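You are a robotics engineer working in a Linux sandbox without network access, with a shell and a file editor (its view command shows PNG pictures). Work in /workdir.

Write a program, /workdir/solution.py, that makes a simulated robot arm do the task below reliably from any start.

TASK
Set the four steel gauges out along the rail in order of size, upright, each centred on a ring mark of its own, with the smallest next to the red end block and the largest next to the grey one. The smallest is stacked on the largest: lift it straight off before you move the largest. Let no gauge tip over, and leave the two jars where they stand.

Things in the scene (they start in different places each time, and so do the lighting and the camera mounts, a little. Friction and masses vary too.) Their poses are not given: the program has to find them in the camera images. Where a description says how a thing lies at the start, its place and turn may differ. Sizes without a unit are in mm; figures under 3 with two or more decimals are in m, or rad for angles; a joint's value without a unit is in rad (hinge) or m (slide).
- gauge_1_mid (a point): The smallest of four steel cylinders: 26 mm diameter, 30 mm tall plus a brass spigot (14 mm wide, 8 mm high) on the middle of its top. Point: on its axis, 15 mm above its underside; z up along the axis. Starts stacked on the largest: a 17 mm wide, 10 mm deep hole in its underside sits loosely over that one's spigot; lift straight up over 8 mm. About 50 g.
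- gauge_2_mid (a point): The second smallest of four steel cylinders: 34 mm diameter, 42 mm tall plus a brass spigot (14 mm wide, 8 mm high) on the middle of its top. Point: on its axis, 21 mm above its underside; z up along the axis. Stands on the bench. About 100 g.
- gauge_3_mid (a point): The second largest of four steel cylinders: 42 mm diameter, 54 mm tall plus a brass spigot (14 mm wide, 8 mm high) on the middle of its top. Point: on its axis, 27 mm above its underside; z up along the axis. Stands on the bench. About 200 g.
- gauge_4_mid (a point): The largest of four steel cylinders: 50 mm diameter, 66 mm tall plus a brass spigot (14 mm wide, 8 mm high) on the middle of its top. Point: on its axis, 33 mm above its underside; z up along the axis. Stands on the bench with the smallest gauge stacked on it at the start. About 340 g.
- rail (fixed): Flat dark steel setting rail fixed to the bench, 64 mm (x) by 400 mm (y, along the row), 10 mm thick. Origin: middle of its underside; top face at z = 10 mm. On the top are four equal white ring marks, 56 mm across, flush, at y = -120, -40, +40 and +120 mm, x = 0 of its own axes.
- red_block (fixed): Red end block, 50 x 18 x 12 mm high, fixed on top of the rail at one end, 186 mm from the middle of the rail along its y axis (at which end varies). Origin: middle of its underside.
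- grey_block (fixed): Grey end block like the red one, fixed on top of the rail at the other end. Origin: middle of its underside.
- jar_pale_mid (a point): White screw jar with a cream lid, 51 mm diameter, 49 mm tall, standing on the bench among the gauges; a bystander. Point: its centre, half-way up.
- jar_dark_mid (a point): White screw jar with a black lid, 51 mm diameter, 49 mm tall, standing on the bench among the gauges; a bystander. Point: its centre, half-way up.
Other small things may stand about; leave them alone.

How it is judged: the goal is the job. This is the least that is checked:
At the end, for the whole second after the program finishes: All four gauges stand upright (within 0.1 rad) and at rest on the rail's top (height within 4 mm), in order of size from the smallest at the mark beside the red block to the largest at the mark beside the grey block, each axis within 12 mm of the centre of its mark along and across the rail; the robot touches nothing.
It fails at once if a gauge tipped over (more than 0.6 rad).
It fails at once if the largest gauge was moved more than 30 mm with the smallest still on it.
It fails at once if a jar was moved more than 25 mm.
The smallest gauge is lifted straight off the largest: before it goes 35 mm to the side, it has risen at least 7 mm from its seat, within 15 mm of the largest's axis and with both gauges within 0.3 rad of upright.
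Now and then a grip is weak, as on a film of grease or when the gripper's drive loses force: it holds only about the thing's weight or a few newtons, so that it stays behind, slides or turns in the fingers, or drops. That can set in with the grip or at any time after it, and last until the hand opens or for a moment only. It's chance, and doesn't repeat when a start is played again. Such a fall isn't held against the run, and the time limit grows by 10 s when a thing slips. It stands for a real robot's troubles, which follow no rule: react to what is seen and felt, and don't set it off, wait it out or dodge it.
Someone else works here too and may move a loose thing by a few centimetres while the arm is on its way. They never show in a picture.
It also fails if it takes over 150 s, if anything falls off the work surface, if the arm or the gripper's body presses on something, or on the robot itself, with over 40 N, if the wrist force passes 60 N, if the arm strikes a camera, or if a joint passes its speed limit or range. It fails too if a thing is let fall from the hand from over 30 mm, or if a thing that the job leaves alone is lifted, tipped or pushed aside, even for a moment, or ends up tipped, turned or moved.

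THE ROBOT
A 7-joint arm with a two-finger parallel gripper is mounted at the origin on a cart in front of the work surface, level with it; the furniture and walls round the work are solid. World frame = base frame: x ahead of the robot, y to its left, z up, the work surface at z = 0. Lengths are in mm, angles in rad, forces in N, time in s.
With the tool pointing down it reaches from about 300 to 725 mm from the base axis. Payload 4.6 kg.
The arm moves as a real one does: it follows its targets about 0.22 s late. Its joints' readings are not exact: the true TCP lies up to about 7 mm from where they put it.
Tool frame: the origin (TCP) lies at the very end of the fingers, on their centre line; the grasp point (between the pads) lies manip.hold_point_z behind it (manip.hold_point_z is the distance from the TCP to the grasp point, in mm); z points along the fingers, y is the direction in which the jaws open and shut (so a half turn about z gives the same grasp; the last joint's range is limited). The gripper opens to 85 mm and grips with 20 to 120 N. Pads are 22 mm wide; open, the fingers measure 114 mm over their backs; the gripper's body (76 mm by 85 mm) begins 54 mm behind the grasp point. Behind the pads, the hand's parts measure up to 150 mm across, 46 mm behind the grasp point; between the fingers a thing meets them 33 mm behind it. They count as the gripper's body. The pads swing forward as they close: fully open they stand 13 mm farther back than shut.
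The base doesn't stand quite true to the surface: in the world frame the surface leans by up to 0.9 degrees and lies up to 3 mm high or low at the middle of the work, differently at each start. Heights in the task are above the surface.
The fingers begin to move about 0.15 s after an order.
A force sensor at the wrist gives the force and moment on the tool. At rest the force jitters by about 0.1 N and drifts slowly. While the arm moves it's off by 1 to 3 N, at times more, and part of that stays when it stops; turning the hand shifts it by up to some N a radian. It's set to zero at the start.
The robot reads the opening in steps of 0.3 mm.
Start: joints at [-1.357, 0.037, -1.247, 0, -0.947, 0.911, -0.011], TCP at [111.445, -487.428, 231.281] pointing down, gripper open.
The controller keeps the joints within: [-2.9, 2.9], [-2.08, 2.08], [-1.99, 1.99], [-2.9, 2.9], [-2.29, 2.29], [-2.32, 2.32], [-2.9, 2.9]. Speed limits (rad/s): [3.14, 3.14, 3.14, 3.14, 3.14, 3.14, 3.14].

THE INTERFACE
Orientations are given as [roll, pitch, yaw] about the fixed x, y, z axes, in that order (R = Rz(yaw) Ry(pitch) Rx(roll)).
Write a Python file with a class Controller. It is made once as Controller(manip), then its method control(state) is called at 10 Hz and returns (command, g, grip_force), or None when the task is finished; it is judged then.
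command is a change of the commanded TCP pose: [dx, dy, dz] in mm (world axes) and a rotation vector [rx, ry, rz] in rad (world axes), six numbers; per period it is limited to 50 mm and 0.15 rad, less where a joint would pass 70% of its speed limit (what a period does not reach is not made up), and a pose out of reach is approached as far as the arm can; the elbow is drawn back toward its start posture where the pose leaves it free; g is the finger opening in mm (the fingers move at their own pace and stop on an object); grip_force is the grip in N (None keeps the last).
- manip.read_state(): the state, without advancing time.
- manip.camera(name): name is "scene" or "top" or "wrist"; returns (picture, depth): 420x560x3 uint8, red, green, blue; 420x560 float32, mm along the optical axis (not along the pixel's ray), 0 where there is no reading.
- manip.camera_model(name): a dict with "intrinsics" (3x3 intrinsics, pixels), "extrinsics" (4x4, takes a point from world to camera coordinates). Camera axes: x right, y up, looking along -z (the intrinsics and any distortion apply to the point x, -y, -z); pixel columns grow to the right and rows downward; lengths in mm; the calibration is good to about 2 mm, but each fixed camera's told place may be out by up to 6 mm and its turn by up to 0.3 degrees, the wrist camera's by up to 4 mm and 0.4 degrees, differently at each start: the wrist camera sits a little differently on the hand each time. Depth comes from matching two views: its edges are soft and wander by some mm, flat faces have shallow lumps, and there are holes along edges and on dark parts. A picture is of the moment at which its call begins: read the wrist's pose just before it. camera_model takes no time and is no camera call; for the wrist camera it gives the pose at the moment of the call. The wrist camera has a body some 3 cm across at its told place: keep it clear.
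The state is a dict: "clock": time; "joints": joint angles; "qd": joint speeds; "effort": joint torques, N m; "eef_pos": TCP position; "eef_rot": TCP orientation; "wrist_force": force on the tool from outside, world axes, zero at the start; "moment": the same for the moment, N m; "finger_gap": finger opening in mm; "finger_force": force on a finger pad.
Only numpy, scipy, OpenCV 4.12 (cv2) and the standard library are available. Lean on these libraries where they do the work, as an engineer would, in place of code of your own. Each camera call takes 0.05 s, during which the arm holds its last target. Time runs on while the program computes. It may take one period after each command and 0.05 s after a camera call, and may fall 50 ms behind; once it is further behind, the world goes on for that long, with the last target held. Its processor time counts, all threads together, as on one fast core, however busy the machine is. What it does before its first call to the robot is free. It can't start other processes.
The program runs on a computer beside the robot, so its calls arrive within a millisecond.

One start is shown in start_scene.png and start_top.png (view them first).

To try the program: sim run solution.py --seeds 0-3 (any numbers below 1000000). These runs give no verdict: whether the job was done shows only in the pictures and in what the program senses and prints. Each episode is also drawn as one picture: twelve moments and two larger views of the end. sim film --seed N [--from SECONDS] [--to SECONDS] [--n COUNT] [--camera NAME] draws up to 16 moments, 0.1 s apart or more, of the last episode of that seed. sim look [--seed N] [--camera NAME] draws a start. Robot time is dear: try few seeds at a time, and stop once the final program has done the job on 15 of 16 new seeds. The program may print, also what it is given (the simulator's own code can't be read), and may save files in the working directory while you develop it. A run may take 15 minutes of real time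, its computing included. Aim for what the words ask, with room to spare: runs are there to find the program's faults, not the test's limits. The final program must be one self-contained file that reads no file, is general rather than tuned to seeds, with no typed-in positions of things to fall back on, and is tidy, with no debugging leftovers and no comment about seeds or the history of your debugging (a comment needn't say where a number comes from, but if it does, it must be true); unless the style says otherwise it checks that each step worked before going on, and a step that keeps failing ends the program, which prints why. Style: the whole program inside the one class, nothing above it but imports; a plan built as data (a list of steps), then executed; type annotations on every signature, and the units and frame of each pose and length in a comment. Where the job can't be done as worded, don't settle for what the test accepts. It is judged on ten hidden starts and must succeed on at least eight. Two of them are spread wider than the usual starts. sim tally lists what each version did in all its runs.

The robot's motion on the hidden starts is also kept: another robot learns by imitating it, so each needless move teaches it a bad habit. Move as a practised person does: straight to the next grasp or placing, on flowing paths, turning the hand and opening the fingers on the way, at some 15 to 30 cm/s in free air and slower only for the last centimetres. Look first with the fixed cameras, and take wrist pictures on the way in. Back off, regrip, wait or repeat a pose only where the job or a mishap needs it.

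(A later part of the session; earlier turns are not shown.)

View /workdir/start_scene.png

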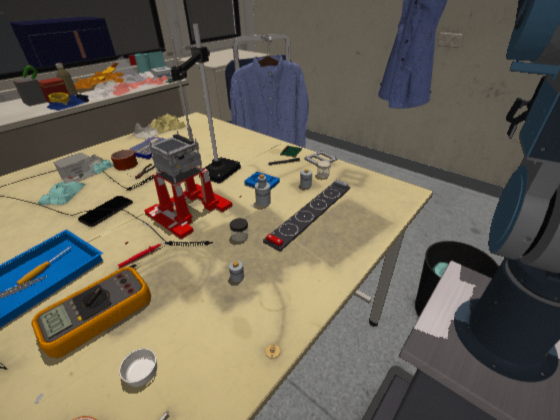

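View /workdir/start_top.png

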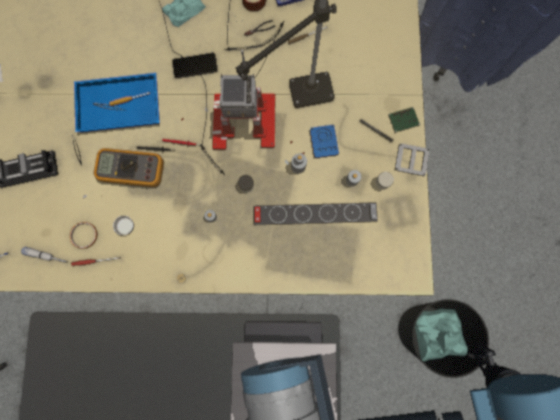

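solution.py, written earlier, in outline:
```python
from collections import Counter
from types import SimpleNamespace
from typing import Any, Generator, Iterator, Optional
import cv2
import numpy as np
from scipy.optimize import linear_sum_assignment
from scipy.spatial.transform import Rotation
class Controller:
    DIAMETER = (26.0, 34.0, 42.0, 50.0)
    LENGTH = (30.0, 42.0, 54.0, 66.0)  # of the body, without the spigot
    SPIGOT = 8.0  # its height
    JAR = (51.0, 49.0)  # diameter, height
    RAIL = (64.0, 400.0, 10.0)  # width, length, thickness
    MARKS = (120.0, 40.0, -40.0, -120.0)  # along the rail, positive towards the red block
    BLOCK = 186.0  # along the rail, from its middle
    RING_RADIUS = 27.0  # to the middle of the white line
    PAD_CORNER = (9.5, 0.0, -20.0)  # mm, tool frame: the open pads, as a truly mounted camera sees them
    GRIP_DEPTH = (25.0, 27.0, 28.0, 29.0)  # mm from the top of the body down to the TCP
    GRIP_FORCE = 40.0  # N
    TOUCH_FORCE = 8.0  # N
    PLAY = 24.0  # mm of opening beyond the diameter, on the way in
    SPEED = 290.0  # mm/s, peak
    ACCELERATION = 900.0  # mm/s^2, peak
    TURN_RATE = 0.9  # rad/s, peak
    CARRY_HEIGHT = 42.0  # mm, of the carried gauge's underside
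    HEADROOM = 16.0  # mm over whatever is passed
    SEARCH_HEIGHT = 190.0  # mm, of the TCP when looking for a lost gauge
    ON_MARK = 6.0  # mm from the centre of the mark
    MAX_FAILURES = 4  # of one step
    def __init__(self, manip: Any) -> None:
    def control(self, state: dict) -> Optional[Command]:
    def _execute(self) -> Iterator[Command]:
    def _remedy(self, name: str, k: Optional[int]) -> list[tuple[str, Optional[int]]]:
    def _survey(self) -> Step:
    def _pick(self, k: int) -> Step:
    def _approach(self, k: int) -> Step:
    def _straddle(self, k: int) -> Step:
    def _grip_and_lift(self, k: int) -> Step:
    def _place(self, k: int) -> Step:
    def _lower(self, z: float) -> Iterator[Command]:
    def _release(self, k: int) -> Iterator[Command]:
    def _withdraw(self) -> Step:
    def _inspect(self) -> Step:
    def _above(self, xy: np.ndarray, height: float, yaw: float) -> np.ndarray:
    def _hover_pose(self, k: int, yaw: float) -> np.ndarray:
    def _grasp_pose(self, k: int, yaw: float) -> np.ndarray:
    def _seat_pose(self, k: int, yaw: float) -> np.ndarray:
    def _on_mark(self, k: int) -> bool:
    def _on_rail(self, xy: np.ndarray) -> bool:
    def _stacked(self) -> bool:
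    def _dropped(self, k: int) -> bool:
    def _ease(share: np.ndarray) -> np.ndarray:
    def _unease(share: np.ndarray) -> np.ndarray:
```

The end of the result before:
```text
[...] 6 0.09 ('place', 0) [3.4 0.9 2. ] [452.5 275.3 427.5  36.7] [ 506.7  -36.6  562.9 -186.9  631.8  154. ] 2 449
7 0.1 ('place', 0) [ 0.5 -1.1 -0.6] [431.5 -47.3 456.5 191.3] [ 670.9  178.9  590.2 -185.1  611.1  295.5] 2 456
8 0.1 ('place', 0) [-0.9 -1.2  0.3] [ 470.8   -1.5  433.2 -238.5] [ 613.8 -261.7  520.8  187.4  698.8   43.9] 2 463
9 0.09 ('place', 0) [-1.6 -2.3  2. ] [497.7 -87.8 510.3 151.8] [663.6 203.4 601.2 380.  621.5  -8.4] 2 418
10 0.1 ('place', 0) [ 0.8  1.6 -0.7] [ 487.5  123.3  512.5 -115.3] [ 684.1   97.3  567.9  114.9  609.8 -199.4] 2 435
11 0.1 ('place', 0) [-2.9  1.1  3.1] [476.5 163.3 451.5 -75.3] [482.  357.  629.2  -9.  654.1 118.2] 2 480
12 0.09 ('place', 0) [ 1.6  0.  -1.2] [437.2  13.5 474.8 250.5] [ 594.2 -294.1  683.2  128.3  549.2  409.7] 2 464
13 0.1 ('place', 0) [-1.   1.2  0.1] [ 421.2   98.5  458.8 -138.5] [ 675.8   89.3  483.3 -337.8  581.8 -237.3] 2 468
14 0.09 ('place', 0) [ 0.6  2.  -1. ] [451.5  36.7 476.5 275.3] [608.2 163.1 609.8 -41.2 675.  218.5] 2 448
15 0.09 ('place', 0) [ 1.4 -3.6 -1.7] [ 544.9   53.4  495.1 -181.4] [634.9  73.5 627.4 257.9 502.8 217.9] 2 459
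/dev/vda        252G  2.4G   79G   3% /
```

```bash
cd /workdir; time sim run dev.py --seeds 0-3
```

```text
seed 0: stopped at 28.90 s: the program stopped with an error, or used up its computing time (28.9 s)
  peaks (forces smoothed over 0.04 s; joint_speed as a share of its limit): {'wrist_N': 16.31, 'joint_speed': 0.3}
  printed:
    Traceback (most recent call last):
      File "/workdir/dev.py", line 720, in control
        pickle.dump((s.log,s.pics),open(f'/workdir/d/r_{s.id}.pkl','wb'))
        ~~~~~~~~~~~^^^^^^^^^^^^^^^^^^^^^^^^^^^^^^^^^^^^^^^^^^^^^^^^^^^^^^
    OSError: [Errno 27] File too large
    b93c15 mount [-1.5  1.6 -0.9] marks [ 387.1 -253.4  403.7 -175.1  420.3  -96.9  436.9  -18.6] sp [ 705.7   74.2  529.7 -303.3  549.  -111.1] 439 2
     grip (0,) 4.0 [ 554.6 -114.7  104. ] yaw -1.35 hand [ -0.1   0.  -32.4] gap 23.5 None
     place (0,) 7.6 err [ 0.4 -0.1 -0.1] yaw -1.35 hand [ -0.2   0.1 -32.4] [1 1 1 1] None
     grip (1,) 11.3 [705.5  79.1  49.9] yaw -1.35 hand [ -0.2   0.1 -34.8] gap 31.5 None
     place (1,) 15.8 err [ 0.7  0.1 -0. ] yaw -1.35 hand [ -0.2   0.1 -34.8] [1 1 1 1] None
     grip (2,) 18.4 [ 528.9 -306.4   62. ] yaw -1.35 hand [ -0.4   0.1 -35.2] gap 39.5 None
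     place (2,) 22.0 err [ 0.3 -0.5  0. ] yaw -1.35 hand [ -0.4   0.1 -35.3] [1 1 1 1] None
     grip (3,) 24.6 [ 554.8 -114.4   74. ] yaw -1.35 hand [ -0.2   0.1 -36.6] gap 47.8 None
     place (3,) 27.8 err [ 0.2 -1.   0. ] yaw -1.35 hand [ -0.2   0.1 -36.6] [1 1 1 1] None
    All four gauges stand on their marks.
    cpu [15.3 22.1 39.1 69. ] 0.0
seed 1: stopped at 30.35 s: the program stopped with an error, or used up its computing time (30.35 s)
  peaks (forces smoothed over 0.04 s; joint_speed as a share of its limit): {'wrist_N': 16.76, 'joint_speed': 0.27}
  printed:
    Traceback (most recent call last):
      File "/workdir/dev.py", line 720, in control
        pickle.dump((s.log,s.pics),open(f'/workdir/d/r_{s.id}.pkl','wb'))
        ~~~~~~~~~~~^^^^^^^^^^^^^^^^^^^^^^^^^^^^^^^^^^^^^^^^^^^^^^^^^^^^^^
    OSError: [Errno 27] File too large
    b8451f mount [-0.6 -2.8 -0.7] marks [448.5 -99.3 440.2 -19.8 431.8  59.8 423.5 139.3] sp [568.1 380.1 617.4  52.1 591.  148.2] 451 2
     grip (0,) 5.2 [599.1 143.4 103.4] yaw -1.35 hand [ -0.3   0.2 -31.9] gap 23.5 None
     place (0,) 9.1 err [ 0.6  0.2 -0.3] yaw -1.35 hand [ -0.2   0.2 -32. ] [1 1 1 1] None
     grip (1,) 13.1 [576.4 377.3  49.7] yaw -1.35 hand [ -0.1   0.2 -34. ] gap 31.5 None
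     place (1,) 17.4 err [ 0.5  0.6 -0.4] yaw -1.35 hand [ -0.1   0.2 -34. ] [1 1 1 1] None
     grip (2,) 20.1 [630.1  46.1  61.6] yaw -1.35 hand [ -0.2   0.2 -34.7] gap 39.5 None
     place (2,) 23.4 err [ 0.2 -0.2 -0.4] yaw -1.35 hand [ -0.1   0.2 -34.9] [1 1 1 1] None
     grip (3,) 26.1 [598.9 143.4  73.6] yaw -1.35 hand [ -0.1   0.2 -35.5] gap 47.5 None
     place (3,) 29.2 err [ 0.6 -0.6 -0.4] yaw -1.35 hand [ -0.1   0.2 -35.5] [1 1 1 1] None
    All four gauges stand on their marks.
    cpu [14.7 15.  43.4 65.2] 0.0
seed 2: stopped at 30.85 s: the program stopped with an error, or used up its computing time (30.85 s)
  peaks (forces smoothed over 0.04 s; joint_speed as a share of its limit): {'wrist_N': 17.99, 'joint_speed': 0.25}; upsets: ['gauge_2 was moved 19 mm at 9.2 s']
  printed:
    Traceback (most recent call last):
      File "/workdir/dev.py", line 720, in control
        pickle.dump((s.log,s.pics),open(f'/workdir/d/r_{s.id}.pkl','wb'))
        ~~~~~~~~~~~^^^^^^^^^^^^^^^^^^^^^^^^^^^^^^^^^^^^^^^^^^^^^^^^^^^^^^
    OSError: [Errno 27] File too large
    dffa83 mount [-2.5  0.6  1.4] marks [ 473.2 -142.5  485.7  -63.5  498.3   15.5  510.8   94.5] sp [ 540.5  222.5  640.    89.1  598.1 -127. ] 447 2
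     grip (0,) 4.2 [ 600.3 -130.2  103.9] yaw -1.35 hand [ -0.6   0.2 -32.8] gap 23.5 None
     place (0,) 7.5 err [-0.4 -0.3  0. ] yaw -1.35 hand [ -0.6   0.3 -32.8] [1 1 1 1] None
     grip (1,) 11.3 [559.7 215.   50. ] yaw -1.35 hand [ -0.2   0.1 -28.4] gap 52.3 it stayed behind
    12.6 s, pick gauge 2: it stayed behind
     grip (1,) 13.8 [559.9 215.2  50. ] yaw -1.15 hand [ -0.4   0.3 -34.2] gap 31.5 None
     place (1,) 17.4 err [ 0.3 -0.1 -0. ] yaw -1.15 hand [ -0.4   0.3 -34.2] [1 1 1 1] None
     grip (2,) 20.2 [640.1  92.9  61.9] yaw -1.15 hand [ -0.1   0.4 -35.4] gap 39.5 None
     place (2,) 23.4 err [-0.6 -0.2 -0. ] yaw -1.15 hand [ -0.1   0.3 -35.4] [1 1 1 1] None
     grip (3,) 26.1 [ 600.3 -130.1   73.9] yaw -1.15 hand [ -0.7   0.3 -36.2] gap 47.5 None
     place (3,) 29.8 err [-0.  -2.1 -0. ] yaw -1.15 hand [ -0.7   0.3 -36.3] [1 1 1 1] None
    All four gauges stand on their marks.
    cpu [14.1 14.2 54.6 71.5] 0.0
seed 3: stopped at 31.40 s: the program stopped with an error, or used up its computing time (31.4 s)
  peaks (forces smoothed over 0.04 s; joint_speed as a share of its limit): {'wrist_N': 19.3, 'joint_speed': 0.28}; upsets: ['gauge_2 was moved 25 mm at 10.1 s']
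  printed:
    Traceback (most recent call last):
      File "/workdir/dev.py", line 720, in control
        pickle.dump((s.log,s.pics),open(f'/workdir/d/r_{s.id}.pkl','wb'))
        ~~~~~~~~~~~^^^^^^^^^^^^^^^^^^^^^^^^^^^^^^^^^^^^^^^^^^^^^^^^^^^^^^
    OSError: [Errno 27] File too large
    18c4d8 mount [ 0.7  0.2 -0.9] marks [ 454.3 -239.8  450.1 -159.9  445.9  -80.1  441.7   -0.2] sp [559.9 382.8 653.3 132.7 556.8 -79. ] 493 2
     grip (0,) 4.2 [565.5 -74.6 104. ] yaw -1.35 hand [ -0.2   0.4 -32.8] gap 23.5 None
     place (0,) 7.7 err [-0.1 -0.2 -0. ] yaw -1.35 hand [ -0.2   0.4 -32.8] [1 1 1 1] None
     grip (1,) 12.4 [547.8 412.7  49.9] yaw -1.35 hand [  0.    0.4 -34.2] gap 31.5 None
     place (1,) 17.6 err [1. 1. 0.] yaw -1.35 hand [ -0.    0.4 -34.3] [1 1 1 1] None
     grip (2,) 20.8 [660.5 135.   62. ] yaw -1.35 hand [ -0.2   0.5 -34.8] gap 39.5 None
     place (2,) 24.7 err [ 0.4 -0.  -0. ] yaw -1.35 hand [ -0.1   0.5 -35. ] [1 1 1 1] None
     grip (3,) 27.2 [566.7 -74.5  74. ] yaw -1.74 hand [ -0.2   0.3 -36.2] gap 47.5 None
     place (3,) 30.3 err [-0.9 -1.   0.1] yaw -1.74 hand [ -0.1   0.3 -36.3] [1 1 1 1] None
    All four gauges stand on their marks.
    cpu [16.5 17.5 54.6 67.2] 0.0
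seed 0 drawn, picture: /workdir/pics/film_21_0.png
seed 1 drawn, picture: /workdir/pics/film_21_1.png
seed 2 drawn, picture: /workdir/pics/film_21_2.png
seed 3 drawn, picture: /workdir/pics/film_21_3.png
4 run

real	1m27.177s
user	0m0.022s
sys	0m0.004s
```

View /workdir/pics/film_21_2.png

```bash
cd /workdir; ls -la d/r_*; rm d/r_*; python3 - <<'E'
s=open('mk.py').read()
s=s.replace("""pickle.dump((s.log,s.pics),open(f'/workdir/d/r_{s.id}.pkl','wb'))""","""pickle.dump(s.log,open(f'/workdir/d/r_{s.id}.pkl','wb'))
            for i in range(0,len(s.pics),20):pickle.dump(s.pics[i:i+20],open(f'/workdir/d/p_{s.id}_{i:03d}.pkl','wb'))""")
open('mk.py','w').write(s)
E
python3 mk.py; sim run dev.py --seeds 4-7
```

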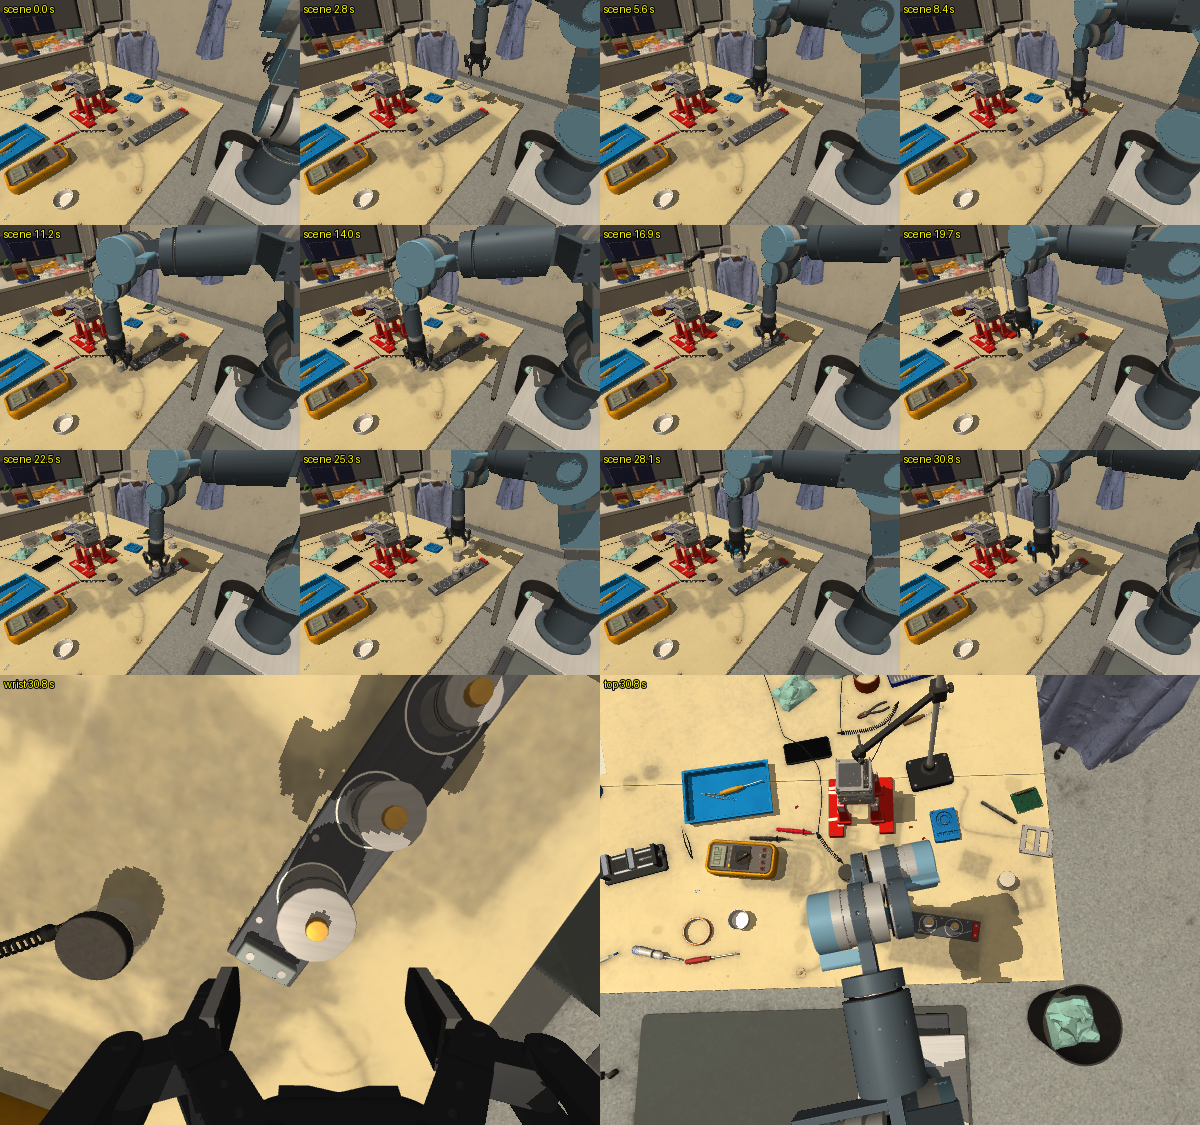

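```text
-rw-r--r-- 1 agent agent 67108864 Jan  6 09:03 d/r_18c4d8.pkl
-rw-r--r-- 1 agent agent 67108864 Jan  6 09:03 d/r_b8451f.pkl
-rw-r--r-- 1 agent agent 67108864 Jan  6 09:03 d/r_b93c15.pkl
-rw-r--r-- 1 agent agent 67108864 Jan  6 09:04 d/r_dffa83.pkl
seed 4: ran (36.35 s)
  peaks (forces smoothed over 0.04 s; joint_speed as a share of its limit): {'wrist_N': 15.35, 'joint_speed': 0.34}
  printed:
    57c4a5 mount [1.5 0.1 2.4] marks [ 448.9 -137.4  432.3  -59.1  415.7   19.1  399.1   97.4] sp [ 681.8  195.8  652.6 -198.5  676.7   98. ] 432 2
     grip (0,) 5.3 [688.6 101.5 103.3] yaw -1.35 hand [ -0.    0.1 -32. ] gap 23.5 None
     place (0,) 9.3 err [ 0.6 -0.2 -0.3] yaw -1.35 hand [ -0.    0.1 -32. ] [1 1 1 1] None
     grip (1,) 12.8 [689.  197.5  49.7] yaw -1.35 hand [ -0.2   0.1 -33.7] gap 31.5 None
     place (1,) 17.0 err [ 0.6  0.3 -0.3] yaw -1.35 hand [ -0.2   0.1 -33.8] [1 1 1 1] None
     grip (2,) 20.0 [ 664.6 -197.8   61.6] yaw -1.35 hand [ -0.4   0.1 -35. ] gap 39.5 None
     place (2,) 24.1 err [ 0.1 -0.5 -0.4] yaw -1.35 hand [ -0.4   0.1 -35.1] [1 1 1 1] None
     grip (3,) 27.2 [688.5 101.5  73.5] yaw -1.35 hand [ -0.    0.1 -35.8] gap 47.5 None
     place (3,) 30.9 err [-0.  -0.3 -0.5] yaw -1.35 hand [  0.1   0.1 -35.9] [1 1 1 1] None
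    31.9 s, inspect: gauges [1, 2] seem out of place
     place (0,) 33.4 err [ 0.7 -0.4  0.1] yaw -1.35 hand [  0.1   0.1 -35.9] [1 1 1 1] None
     place (1,) 34.1 err [ 0.7  0.6 -0.4] yaw -1.35 hand [  0.1   0.1 -35.9] [1 1 1 1] None
    All four gauges stand on their marks.
    cpu [14.  16.6 55.2 72.8] 0.0
seed 5: ran (49.35 s)
  peaks (forces smoothed over 0.04 s; joint_speed as a share of its limit): {'wrist_N': 18.47, 'joint_speed': 0.37}
  printed:
    85c0f7 mount [3.3 0.9 2.8] marks [452.5 275.3 444.2 195.8 435.8 116.2 427.5  36.7] sp [ 505.2  -36.8  564.1 -187.2  635.5  158.1] 466 2
     grip (0,) 5.4 [640.1 159.1 103.7] yaw -1.35 hand [ -0.2   0.4 -32.2] gap 23.5 None
     place (0,) 8.9 err [ 0.3 -0.8 -0.2] yaw -1.35 hand [ -0.2   0.4 -32.3] [1 1 1 1] None
     grip (1,) 12.1 [510.6 -31.4  49.8] yaw -0.95 hand [ -0.2   0.4 -34.4] gap 31.5 None
     place (1,) 15.3 err [ 0.2 -1.1 -0.2] yaw -0.95 hand [ -0.2   0.4 -34.4] [1 1 1 1] None
     grip (2,) 19.0 [ 569.5 -188.7   61.9] yaw -0.95 hand [ -0.8   0.4 -34.9] gap 39.5 None
     place (2,) 22.9 err [ 0.1 -2.3 -0.2] yaw -0.95 hand [ -0.8   0.3 -34.9] [1 1 1 1] None
     grip (3,) 25.8 [639.8 159.1  73.8] yaw -0.95 hand [ -0.6   0.5 -35.9] gap 47.5 None
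     place (3,) 29.1 err [ 0.2  0.2 -0.2] yaw -0.95 hand [ -0.5   0.5 -35.9] [1 1 1 1] None
    30.2 s, inspect: gauges [1, 3] seem out of place
     grip (0,) 32.5 [456.6 275.4  47.8] yaw -0.95 hand [ -0.6   0.4 -32.3] gap 23.5 None
     place (0,) 35.7 err [  1.8  -4.7 -10.2] yaw -1.54 hand [ -0.6   0.4 -32.2] [1 1 1 1] it is not on its mark
    35.7 s, place gauge 1: it is not on its mark
     grip (0,) 37.0 [474.4 397.8  37.9] yaw -1.54 hand [ -0.1   0.3 -32.3] gap 23.5 None
     place (0,) 39.4 err [ -2.4  -0.1 -10.1] yaw -1.54 hand [ -0.1   0.3 -32.3] [1 1 1 1] it is not on its mark
    39.4 s, place gauge 1: it is not on its mark
     grip (0,) 40.6 [470.1 402.5  37.8] yaw -1.54 hand [ -0.    0.3 -32.4] gap 23.5 None
     place (0,) 43.2 err [ -2.7  -0.3 -10.2] yaw -1.54 hand [ -0.1   0.3 -32.3] [1 1 1 1] it is not on its mark
    43.2 s, place gauge 1: it is not on its mark
     grip (0,) 44.5 [468.9 432.9  37.9] yaw -1.54 hand [ -0.1   0.3 -32.3] gap 23.5 None
     place (0,) 46.9 err [ -2.5   0.1 -10.2] yaw -1.54 hand [ -0.1   0.3 -32.2] [1 1 1 1] it is not on its mark
    46.9 s, place gauge 1: it is not on its mark
    Giving up: 'place gauge 1' failed 4 times.
    cpu [16.  16.9 57.2 70.7] 0.0
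seed 6: ran (31.4 s)
  peaks (forces smoothed over 0.04 s; joint_speed as a share of its limit): {'wrist_N': 14.34, 'joint_speed': 0.34}
  printed:
    b2d2ab mount [ 0.9  1.2 -2.1] marks [ 477.2 -170.5  489.7  -91.5  502.3  -12.5  514.8   66.5] sp [ 669.4  251.8  628.1   61.8  632.6 -236.2] 434 2
     grip (0,) 4.0 [ 639.1 -237.9  103.6] yaw -1.35 hand [ -0.6   0.2 -31.9] gap 23.5 None
     place (0,) 7.6 err [-0.2 -0.5 -0.2] yaw -1.35 hand [ -0.7   0.2 -31.9] [1 1 1 0] None
     grip (1,) 11.4 [676.8 256.6  49.8] yaw -1.35 hand [ -0.2   0.2 -33.7] gap 31.5 None
     place (1,) 15.7 err [ 0.7  0.6 -0.2] yaw -1.35 hand [ -0.2   0.2 -33.7] [1 1 1 1] None
     grip (2,) 18.6 [632.3  64.4  61.7] yaw -1.35 hand [ -0.3   0.3 -34.9] gap 39.5 None
     place (2,) 21.6 err [ 0.8 -0.1 -0.3] yaw -1.35 hand [ -0.3   0.2 -34.9] [1 1 1 1] None
     grip (3,) 24.6 [ 639.  -237.9   73.7] yaw -1.35 hand [ -0.5   0.2 -35.9] gap 47.5 None
     place (3,) 29.0 err [-0.1 -0.8 -0.3] yaw -1.35 hand [ -0.5   0.2 -36. ] [1 1 1 1] None
    All four gauges stand on their marks.
    cpu [18.1 23.2 52.7 71.1] 0.0
seed 7: ran (48.75 s)
  peaks (forces smoothed over 0.04 s; joint_speed as a share of its limit): {'wrist_N': 17.65, 'joint_speed': 0.52}
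  printed:
    8758d3 mount [ 0.5 -1.1  0.5] marks [431.5 -47.3 439.8  32.2 448.2 111.8 456.5 191.3] sp [ 669.6  178.6  587.9 -186.3  608.9  297.2] 464 2
     grip (0,) 5.8 [618.2 301.9 103.9] yaw -1.35 hand [  0.4   0.3 -32.1] gap 23.5 None
     place (0,) 10.1 err [ 0.1  0.2 -0. ] yaw -1.35 hand [  0.4   0.3 -32.1] [1 1 1 1] None
     grip (1,) 13.3 [675.  181.5  49.9] yaw -1.35 hand [  0.    0.3 -33.9] gap 31.5 None
     place (1,) 17.0 err [ 0.6  0.  -0. ] yaw -1.35 hand [  0.1   0.3 -34. ] [1 1 1 1] None
     grip (2,) 19.9 [ 594.3 -189.3   61.9] yaw -1.35 hand [ -0.4   0.3 -35. ] gap 39.5 None
     place (2,) 23.8 err [ 0.6 -0.7 -0.1] yaw -1.35 hand [ -0.4   0.3 -35. ] [1 1 1 1] None
     grip (3,) 26.8 [618.6 302.3  74. ] yaw -1.35 hand [  0.1   0.2 -30.6] gap 67.0 it stayed behind
    27.9 s, pick gauge 4: it stayed behind
     grip (3,) 29.4 [618.4 302.4  74. ] yaw -1.35 hand [ -0.2   0.3 -35.9] gap 47.5 None
     place (3,) 32.7 err [ 0.3 -0.2 -0. ] yaw -1.35 hand [ -0.1   0.3 -36. ] [1 1 1 1] None
    33.8 s, inspect: gauges [1, 2] seem out of place
    37.7 s, pick gauge 1: it is nowhere to be seen
    41.0 s, pick gauge 1: it is nowhere to be seen
    44.2 s, pick gauge 1: it is nowhere to be seen
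    47.5 s, pick gauge 1: it is nowhere to be seen
    Giving up: 'pick gauge 1' failed 4 times.
    cpu [14.7 17.2 53.7 72.3] 0.0
seed 4 drawn, picture: /workdir/pics/film_25_4.png
seed 5 drawn, picture: /workdir/pics/film_25_5.png
seed 6 drawn, picture: /workdir/pics/film_25_6.png
seed 7 drawn, picture: /workdir/pics/film_25_7.png
4 run
```

```bash
cd /workdir; cat > L.py <<'E'
import pickle,glob,numpy as np,cv2
from types import SimpleNamespace as NS
from solution import Controller
np.set_printoptions(precision=1,suppress=True,linewidth=220)
def log(i):return pickle.load(open(f'd/r_{i}.pkl','rb'))
def pics(i):return sum([pickle.load(open(f,'rb')) for f in sorted(glob.glob(f'd/p_{i}_*'))],[])
def view(p):
    c=Controller(None);K=p['intrinsics'];r,cc=np.indices((420,560))
    rays=np.float32(np.dstack([cc,r,r*0+1])@np.linalg.inv(K).T*[1,-1,-1]);d=p['depth'].astype('f4')
    v=NS(**p);v.depth=d;v.points=cv2.transform(rays*d[...,None],p['to_world'][:3]);c._capture=lambda n:v
    return c._view(p['c'])
def sheet(ims,n,f='pics/a.png'):
    ims=list(ims);ims+=[ims[0]*0]*(-len(ims)%n);cv2.imwrite(f,np.vstack([np.hstack(ims[i:i+n]) for i in range(0,len(ims),n)])[...,::-1])
E
cat > v.py <<'E'
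from L import *
ims=[]
for i in ['85c0f7','8758d3','57c4a5','b2d2ab']:
    L=log(i);P=pics(i);print(i)
    for a,b in zip(L,L[1:]):
        d=np.linalg.norm(a['marks']-b['marks'],axis=1)
        if d.max()>2.5 and a['clock']>0:
            print(round(a['clock'],2),a['ph'],d,a['eef_pos'])
            if d.max()>10 and len(ims)<3 and a['clock']>5: ims.append(min(P,key=lambda p:abs(p['t']-b['clock']))['picture'])
    ims.append(cv2.resize([p for p in P if p['c']=='scene'][0]['picture'][130:340,200:480],None,fx=2,fy=2))
sheet(ims,3)
for l in log('b2d2ab')[:105]:print('%.2f'%l['clock'],l['ph'][:8].ljust(8),l['eef_pos'],l['cmd'][:3],l['wrist_force'],'%.1f'%l['finger_gap'],l['op'],round(l['finger_force']))
E
python3 v.py
```

View /workdir/pics/a.png

```text
85c0f7
2.35 approach [9.6 9.6 9.6 9.6] [ 329.6 -220.1  230.8]
2.6 approach [14.8 14.8 14.8  0. ] [ 374.9 -164.7  230.9]
3.1 approach [13.  13.1  0.   1.2] [464.2 -54.9 232.1]
7.35 place [3.  3.5 0.  0. ] [548.2 217.9  99.4]
10.1 approach [ 0.5  0.6 10.1  0. ] [468.6 218.1  74.4]
14.1 place [20.1  0.   1.3  0. ] [462.3 150.3  63.9]
15.25 release [28.   0.8  0.4  0. ] [449.6 195.3  31.8]
15.5 approach [14.2  0.1  0.1  0. ] [449.7 195.3  31.6]
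15.75 approach [19.1  0.1  0.2  0. ] [449.5 195.2  43.4]
16.0 approach [19.8  0.3  0.2  0. ] [450.  195.4  70.7]
21.0 place [ 0.   0.   0.  19.1] [532.  -15.6  75.2]
21.25 place [ 0.   0.   0.  19.2] [499.8  42.9  75.9]
21.5 place [ 0.  19.   0.   0.7] [467.1  86.5  73. ]
22.75 release [ 0.  18.4  1.6  0.4] [442.6 113.3  41.9]
23.0 approach [ 0.  16.6  0.1  0.1] [442.6 113.3  41.7]
23.25 approach [ 0.  16.7  0.1  0.2] [442.3 113.3  53.9]
27.75 place [ 0.   0.  25.4  0. ] [487.6  49.   87.1]
28.0 place [ 0.   0.  17.1  0. ] [447.   37.2  73.1]
29.05 release [ 0.   0.  19.3  0.3] [435.2  34.6  51.9]
30.1 inspect [0.  0.  7.5 0.7] [435.4  34.6 129.8]
32.95 grip_and_lift [28.   0.1  0.   0. ] [457.1 275.   22.9]
33.3 grip_and_lift [27.7  0.1  0.   0. ] [457.2 275.1  23.4]
33.55 place [15.5  0.2  0.   0. ] [456.9 275.3  42.5]
33.8 place [18.4  0.4  0.   0. ] [456.1 283.5  55.6]
34.05 place [21.7  0.   0.   0. ] [457.9 308.   58.2]
41.4 grip_and_lift [23.8  0.   0.   0. ] [470.4 402.6  15.4]
41.65 place [13.1  0.   0.   0. ] [470.4 402.7  34.6]
8758d3
2.1 approach [3.7 3.7 3.7 3.7] [ 249.6 -272.1  231.5]
2.6 approach [ 3.1  0.  12.3 12.3] [ 322.8 -156.2  230.7]
2.85 approach [1.5 3.  0.  4.5] [361.3 -95.9 230.8]
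3.35 approach [ 0.9  0.9  7.4 13.2] [437.3  24.3 231.3]
8.75 place [ 0.7 22.3  0.   0. ] [453.6 -12.4  82. ]
10.0 release [ 0.6 21.2  0.   0. ] [432.8 -47.7  20.1]
15.15 place [ 0.   0.   0.2 21.3] [574.1 115.2  70.3]
22.4 place [ 0.   0.8  2.  22.4] [465.7  81.3 104.3]
23.9 approach [ 0.   0.1  0.1 22.3] [452.9 111.9  43.4]
24.15 approach [ 0.   0.2  0.3 13.3] [452.5 111.8  55.7]
57c4a5
1.85 approach [6.9 6.9 6.9 6.9] [ 260.  -335.2  231.4]
2.35 approach [3.3 0.  3.3 3.3] [ 354.7 -236.9  230.8]
2.6 approach [1.5 3.2 1.6 1.6] [ 404.5 -185.4  231. ]
8.0 place [ 1.  16.3  0.   0. ] [ 490.1 -109.7   73. ]
9.25 release [ 0.7 16.5  0.   0. ] [ 459.8 -138.4   23.8]
14.9 place [0.  0.  0.  3.6] [537.4 135.1  69.3]
22.5 place [0.  2.6 2.  1.5] [520.6  18.3  80.5]
22.75 place [0.  0.7 0.6 2.8] [466.2  21.   77.5]
32.85 approach [2.5 1.6 1.6 0. ] [440.4 -23.7 132.3]
b2d2ab
2.35 approach [0.  3.5 3.5 3.5] [ 475.5 -312.9  231.2]
5.75 place [4. 0. 0. 4.] [ 598.9 -220.8  106.8]
8.75 approach [0.6 0.7 2.3 3.5] [ 502.1 -123.5   89. ]
9.0 approach [0.9 0.8 0.9 7.4] [524.1 -75.4  89.4]
0.00 survey   [ 111.4 -487.2  231. ] [ 111.4 -487.2  231. ] [0. 0. 0.] 85.4 85.0 0
0.20 approach [ 111.4 -487.2  231. ] [ 113.1 -486.4  231. ] [ 0.1 -0.1 -0.2] 85.4 85.0 0
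0.35 approach [ 111.4 -487.2  231. ] [ 121.7 -482.3  231. ] [-0.  -0.  -0.1] 84.9 85.0 0
0.45 approach [ 112.  -487.1  231.1] [ 131.1 -477.7  231. ] [-0.4 -0.4  0.2] 84.9 85.0 0
0.60 approach [ 117.7 -484.5  231.3] [ 150.2 -468.5  231. ] [-0.   0.1  0.3] 84.9 85.0 0
0.70 approach [ 123.8 -481.6  231.3] [ 165.9 -461.   231. ] [-0.6 -0.2  0.3] 84.9 85.0 0
0.85 approach [ 140.  -473.9  231.3] [ 193.2 -447.8  231. ] [-0.3  0.   0.2] 84.9 50.0 0
0.95 approach [ 152.2 -468.2  231.3] [ 213.7 -438.   231. ] [-1.   0.7 -0.7] 84.9 50.0 0
1.10 approach [ 177.7 -456.1  231.3] [ 247.2 -421.8  231. ] [-0.  -0.1 -0.3] 72.9 50.0 0
1.20 approach [ 194.8 -447.9  231.3] [ 271.  -410.4  231. ] [-0.3 -0.1  0.7] 58.5 50.0 0
1.35 approach [ 227.3 -432.2  231.2] [ 308.3 -392.4  231. ] [0.9 0.  0.1] 49.9 50.0 0
1.45 approach [ 247.8 -421.9  230.8] [ 334. -380.  231.] [0.2 0.1 0.1] 49.9 50.0 0
1.60 approach [ 285.4 -404.3  230.9] [ 373.  -361.2  231. ] [-0.9 -0.8  0.8] 49.9 50.0 0
1.70 approach [ 308.3 -393.   230.9] [ 399.1 -348.6  231. ] [-1.6 -0.1 -0.2] 49.9 50.0 0
1.85 approach [ 348.6 -374.1  231. ] [ 437.7 -330.1  231. ] [-0.2 -0.1  0.5] 49.9 50.0 0
1.95 approach [ 372.4 -362.2  231. ] [ 462.8 -318.   231. ] [-1.1 -0.2 -1.1] 49.9 50.0 0
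2.10 approach [ 413.1 -343.1  231.1] [ 498.7 -300.7  231. ] [-0.3  0.4  0. ] 49.9 50.0 0
2.20 approach [ 436.5 -331.3  231.1] [ 521.6 -290.   231.3] [-1.   0.1 -1.4] 49.9 50.0 0
2.35 approach [ 475.5 -312.9  231.2] [ 554.3 -275.5  232. ] [0.2 0.7 0.2] 49.9 50.0 0
2.45 approach [ 497.2 -302.   231.4] [ 574.2 -266.9  225.9] [-1.3 -0.2  0. ] 49.9 50.0 0
2.60 approach [ 533.1 -285.9  231.8] [ 600.  -255.9  206.1] [ 0.5 -0.2  1. ] 49.9 50.0 0
2.70 approach [ 552.6 -276.8  229.7] [ 614.5 -249.8  188.5] [-0.5  0.7  0.6] 49.9 50.0 0
2.85 approach [ 582.7 -263.8  216.2] [ 630.  -242.7  160.5] [-0.2  0.2  0. ] 49.9 50.0 0
2.95 approach [ 597.9 -256.9  204. ] [ 636.3 -239.7  144.4] [-0.9 -0.2 -0.1] 49.9 50.0 0
3.10 straddle [ 617.9 -247.5  177.3] [ 639.7 -238.1  129.5] [ 0.6  1.2 -0.2] 49.9 50.0 0
3.20 straddle [ 627.3 -243.6  162.4] [ 639.7 -238.1  125.1] [0.6 1.  1.1] 49.9 50.0 0
3.30 straddle [ 634.  -241.1  147.8] [ 639.7 -238.1  117.6] [ 0.1  0.2 -0.2] 49.9 50.0 0
3.45 straddle [ 637.9 -239.   132.2] [ 639.8 -238.   101.9] [-0.1  0.3  0.3] 49.9 50.0 0
3.55 straddle [ 639.2 -238.7  125.7] [ 639.6 -238.    91.1] [-0.  -0.7 -0. ] 49.9 50.0 0
3.70 straddle [ 639.7 -238.5  111.3] [ 639.5 -238.1   79.7] [-0.5  0.2 -0.2] 49.9 50.0 0
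3.80 straddle [ 639.8 -238.4  102. ] [ 639.5 -238.1   78. ] [-0.1  0.4  0.4] 49.9 50.0 0
3.95 straddle [ 639.5 -238.3   87.9] [ 639.5 -238.1   78. ] [ 0.3  0.2 -0.6] 49.9 50.0 0
4.05 grip_and [ 639.4 -238.2   82.6] [ 639.5 -238.1   78. ] [-0.2  0.  -0.2] 49.9 18.0 0
4.20 grip_and [ 639.5 -238.3   79.6] [ 639.5 -238.1   78. ] [ 0.2  0.2 -0. ] 49.9 18.0 0
4.30 grip_and [ 639.7 -238.4   79. ] [ 639.5 -238.1   78. ] [-0.1  0.2  0. ] 44.1 18.0 0
4.40 grip_and [ 639.9 -238.4   78.7] [ 639.5 -238.1   78. ] [-0.   0.3  0.1] 29.4 18.0 0
4.50 grip_and [ 640.  -238.5   78.7] [ 639.5 -238.1   78. ] [-1.3  0.2 12.5] 23.5 18.0 41
4.60 grip_and [ 640.  -238.5   78.7] [ 639.5 -238.1   81.8] [-1.5 -0.1 14.4] 23.5 18.0 41
4.75 grip_and [ 640.  -238.4   78.7] [ 639.5 -238.1   94.4] [-0.5 -0.4  9. ] 23.5 18.0 41
4.85 grip_and [ 639.8 -238.4   79.3] [ 639.5 -238.1  101. ] [ 0. -0. -1.] 23.5 18.0 39
4.95 grip_and [ 639.1 -238.1   84. ] [ 639.5 -238.1  102. ] [-0.3  0.2 -1. ] 23.5 18.0 39
5.10 place    [ 639.8 -238.4   95.3] [ 639.  -237.8  104. ] [ 0.4 -0.3 -0.4] 23.5 18.0 39
5.25 place    [ 639.6 -238.3  100.2] [ 626.9 -232.7  106. ] [-0.3 -0.1 -0.8] 23.5 18.0 39
5.35 place    [ 639.1 -238.1  102.1] [ 611.7 -226.2  106. ] [ 0.9 -0.4 -1. ] 23.5 18.0 39
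5.50 place    [ 632.2 -235.1  105.4] [ 582.2 -213.5  105.4] [ 0.7 -0.1  0.2] 23.5 18.0 39
5.60 place    [ 623.6 -231.4  106.2] [ 560.1 -204.1   98.8] [ 0.7 -0.6 -0.2] 23.5 18.0 39
5.75 place    [ 598.9 -220.8  106.8] [ 527.5 -190.1   79.5] [-0.9  0.3  0.3] 23.5 18.0 39
5.85 place    [ 581.9 -213.5  104.5] [ 510.1 -181.4   64.6] [ 0.1 -0.7  0.4] 23.5 18.0 39
6.00 place    [ 548.7 -199.2   91. ] [ 490.7 -171.9   45.2] [-0.6  0.6 -0.5] 23.5 18.0 39
6.10 place    [ 530.8 -191.    79.9] [ 483.7 -168.9   38.1] [-1.  -0.4  0.7] 23.5 18.0 39
6.25 place    [ 505.3 -178.9   59. ] [ 482.9 -168.5   37.3] [-0.9  0.6  0.2] 23.5 18.0 39
6.35 place    [ 494.5 -173.9   49.1] [ 482.7 -168.2   37.5] [-0.7  0.7 -0.5] 23.5 18.0 39
6.50 lower    [ 486.3 -170.2   41.2] [ 482.5 -167.8   36.2] [-0.5  0.2 -0.9] 23.5 18.0 39
6.60 lower    [ 484.4 -169.3   39.3] [ 482.5 -167.8   32.4] [-0.1 -0.1 -0.6] 23.5 18.0 39
6.70 lower    [ 483.5 -168.7   38. ] [ 482.5 -167.8   28. ] [-0.1  0.1 -0.7] 23.5 18.0 39
6.80 lower    [ 482.6 -168.2   35.9] [ 482.5 -167.8   24.4] [-0.   0.1 -0. ] 23.5 18.0 39
6.90 lower    [ 482.5 -168.1   32.9] [ 482.5 -167.8   23.3] [-0.2 -0.3 -0. ] 23.5 18.0 39
7.00 lower    [ 482.5 -168.    29.1] [ 482.5 -167.8   23.3] [-0.4 -0.  -0.3] 23.5 18.0 39
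7.10 lower    [ 482.4 -168.    26.2] [ 482.5 -167.8   23.3] [-0.4  0.2 -0.4] 23.5 18.0 39
7.20 lower    [ 482.4 -168.    24.7] [ 482.5 -167.8   23.3] [-0.  -0.  -0.5] 23.5 18.0 39
7.30 release  [ 482.5 -168.    24.1] [ 482.5 -167.8   23.3] [-0.2 -0.  -0.1] 23.5 50.0 39
7.40 release  [ 482.5 -168.    23.8] [ 482.5 -167.8   23.3] [ 0.   0.  -0.1] 23.5 50.0 39
7.50 release  [ 482.5 -168.    23.7] [ 482.5 -167.8   23.3] [-0.3 -0.   0.2] 29.4 50.0 0
7.60 approach [ 482.6 -168.    23.7] [ 482.5 -167.8   27.3] [-0.1 -0.1  0.2] 44.3 50.0 0
7.75 approach [ 482.6 -168.    23.6] [ 482.5 -167.8   44.3] [ 0.  -0.   0.2] 49.9 50.0 0
7.85 approach [ 482.4 -168.    24.3] [ 482.5 -167.8   59. ] [-0.1  0.1 -0.5] 49.9 50.0 0
8.00 approach [ 482.4 -167.9   35.9] [ 482.8 -167.    79.1] [ 0.2 -0.2 -0.5] 49.9 50.0 0
8.10 approach [ 482.6 -168.    46.3] [ 484.9 -162.3   87.3] [-0.5 -0.7 -0.8] 49.9 50.0 0
8.25 approach [ 483.2 -167.6   67.1] [ 491.2 -148.2   88.9] [ 0.5  0.2 -0.7] 49.9 50.0 0
8.35 approach [ 484.1 -165.6   77.2] [ 497.3 -134.5   88.9] [-0.4 -1.   0.8] 49.9 50.0 0
8.50 approach [ 488.5 -155.5   85.6] [ 508.8 -108.7   88.9] [-0.4  0.  -0. ] 49.9 50.0 0
8.60 approach [ 492.5 -146.1   88. ] [517.8 -88.5  88.9] [-0.9 -0.6  0.3] 49.9 50.0 0
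8.75 approach [ 502.1 -123.5   89. ] [532.9 -54.6  88.9] [-0.4 -0.2  0.7] 49.9 58.0 0
8.85 approach [ 509.3 -107.5   89.2] [543.8 -30.1  88.9] [-0.8 -1.   0.7] 49.9 58.0 0
9.00 approach [524.1 -75.4  89.4] [560.9   8.4  88.9] [0.5 0.6 0.8] 57.9 58.0 0
9.10 approach [533.2 -54.5  89.4] [572.7  34.8  88.9] [-0.6 -0.5 -0. ] 57.9 58.0 0
9.25 approach [550.9 -16.3  89.5] [590.3  74.4  88.9] [-0.4 -0.8 -0.2] 57.9 58.0 0
9.35 approach [561.1   7.4  89.5] [601.9 100.3  88.9] [ 0.4 -0.3 -0.8] 57.9 58.0 0
9.50 approach [579.9  48.3  89.7] [618.4 137.5  88.9] [-0.   0.1 -0.6] 57.9 58.0 0
9.60 approach [590.3  72.6  89.7] [628.7 160.6  88.9] [-0.6 -0.6  0.3] 57.9 58.0 0
9.75 approach [608.5 112.6  89.8] [642.7 191.8  88.9] [-0.2 -0.3 -0.1] 57.9 58.0 0
9.85 approach [618.  135.2  89.7] [650.7 209.8  88.9] [-1.  -0.2 -0.3] 57.9 58.0 0
10.00 approach [633.9 170.5  89.7] [660.4 231.6  88.9] [-0.1  0.4 -0.5] 57.9 58.0 0
10.10 approach [641.8 189.3  89.6] [665.  242.1  85.4] [-0.1  0.2  0.8] 57.9 58.0 0
10.25 approach [653.7 216.2  89.5] [669.  250.9  75.8] [0.3 0.4 0.6] 57.9 58.0 0
10.35 approach [659.  228.9  88.1] [672.2 253.6  74.2] [-0.4  0.6 -0.3] 57.9 58.0 0
10.50 straddle [665.3 243.4  81.2] [677.2 256.7  74.3] [-0.1  0.9  0. ] 57.9 58.0 0
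10.60 straddle [668.3 248.6  77.6] [677.2 256.7  71.4] [-0.2 -0.2 -0. ] 57.9 58.0 0
10.70 straddle [672.3 252.3  75.9] [677.2 256.7  64.1] [ 0.4 -0.5  0. ] 57.9 58.0 0
10.85 straddle [675.9 255.2  73.2] [677.2 256.7  48.6] [ 0.1 -0.1  0.4] 57.9 58.0 0
10.95 straddle [676.6 255.7  70. ] [677.2 256.7  37.9] [-0.7 -0.2  0.8] 57.9 58.0 0
11.10 straddle [677.4 256.2  57.7] [677.2 256.7  25.9] [-0.5  0.1  0.3] 57.9 58.0 0
11.20 straddle [677.3 256.3  48.6] [677.2 256.7  23.3] [ 0.7 -0.2  0.3] 57.9 58.0 0
11.35 straddle [677.2 256.3  34.3] [677.2 256.7  23.3] [-0.1  0.3 -0.3] 57.9 58.0 0
11.45 grip_and [677.1 256.3  28.6] [677.2 256.7  23.3] [-0.2 -0.  -0.1] 57.9 26.0 0
11.60 grip_and [677.3 256.4  25. ] [677.2 256.7  23.3] [-0.2 -0.  -0. ] 57.9 26.0 0
11.70 grip_and [677.4 256.4  24.3] [677.2 256.7  23.3] [ 0.2  0.1 -0.1] 52.1 26.0 0
11.80 grip_and [677.4 256.5  24. ] [677.2 256.7  23.3] [0.2 0.1 0.2] 37.4 26.0 0
11.90 grip_and [677.6 256.6  24.1] [677.2 256.7  23.3] [-1.3 -0.6 13.2] 31.5 26.0 39
12.00 grip_and [677.6 256.6  24.1] [677.2 256.7  27.2] [-2.3 -1.1 13.5] 31.5 26.0 39
12.15 grip_and [677.7 256.6  24.1] [677.2 256.7  41.3] [-2.1 -1.1 12.7] 31.5 26.0 39
12.25 grip_and [677.7 256.6  24.4] [677.2 256.7  50.6] [ 0.1 -0.2 -1.4] 31.5 26.0 40
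12.35 place    [676.8 256.3  29.7] [675.1 254.8  58.7] [ 0.3 -0.8 -0.9] 31.5 26.0 40
12.50 place    [677.6 256.6  43.6] [664.6 245.5  67. ] [ 0.3  0.2 -0.5] 31.5 26.0 40
12.60 place    [676.4 256.2  50.8] [653.6 235.3  67.4] [ 0.6 -0.3 -1.1] 31.5 26.0 40
```

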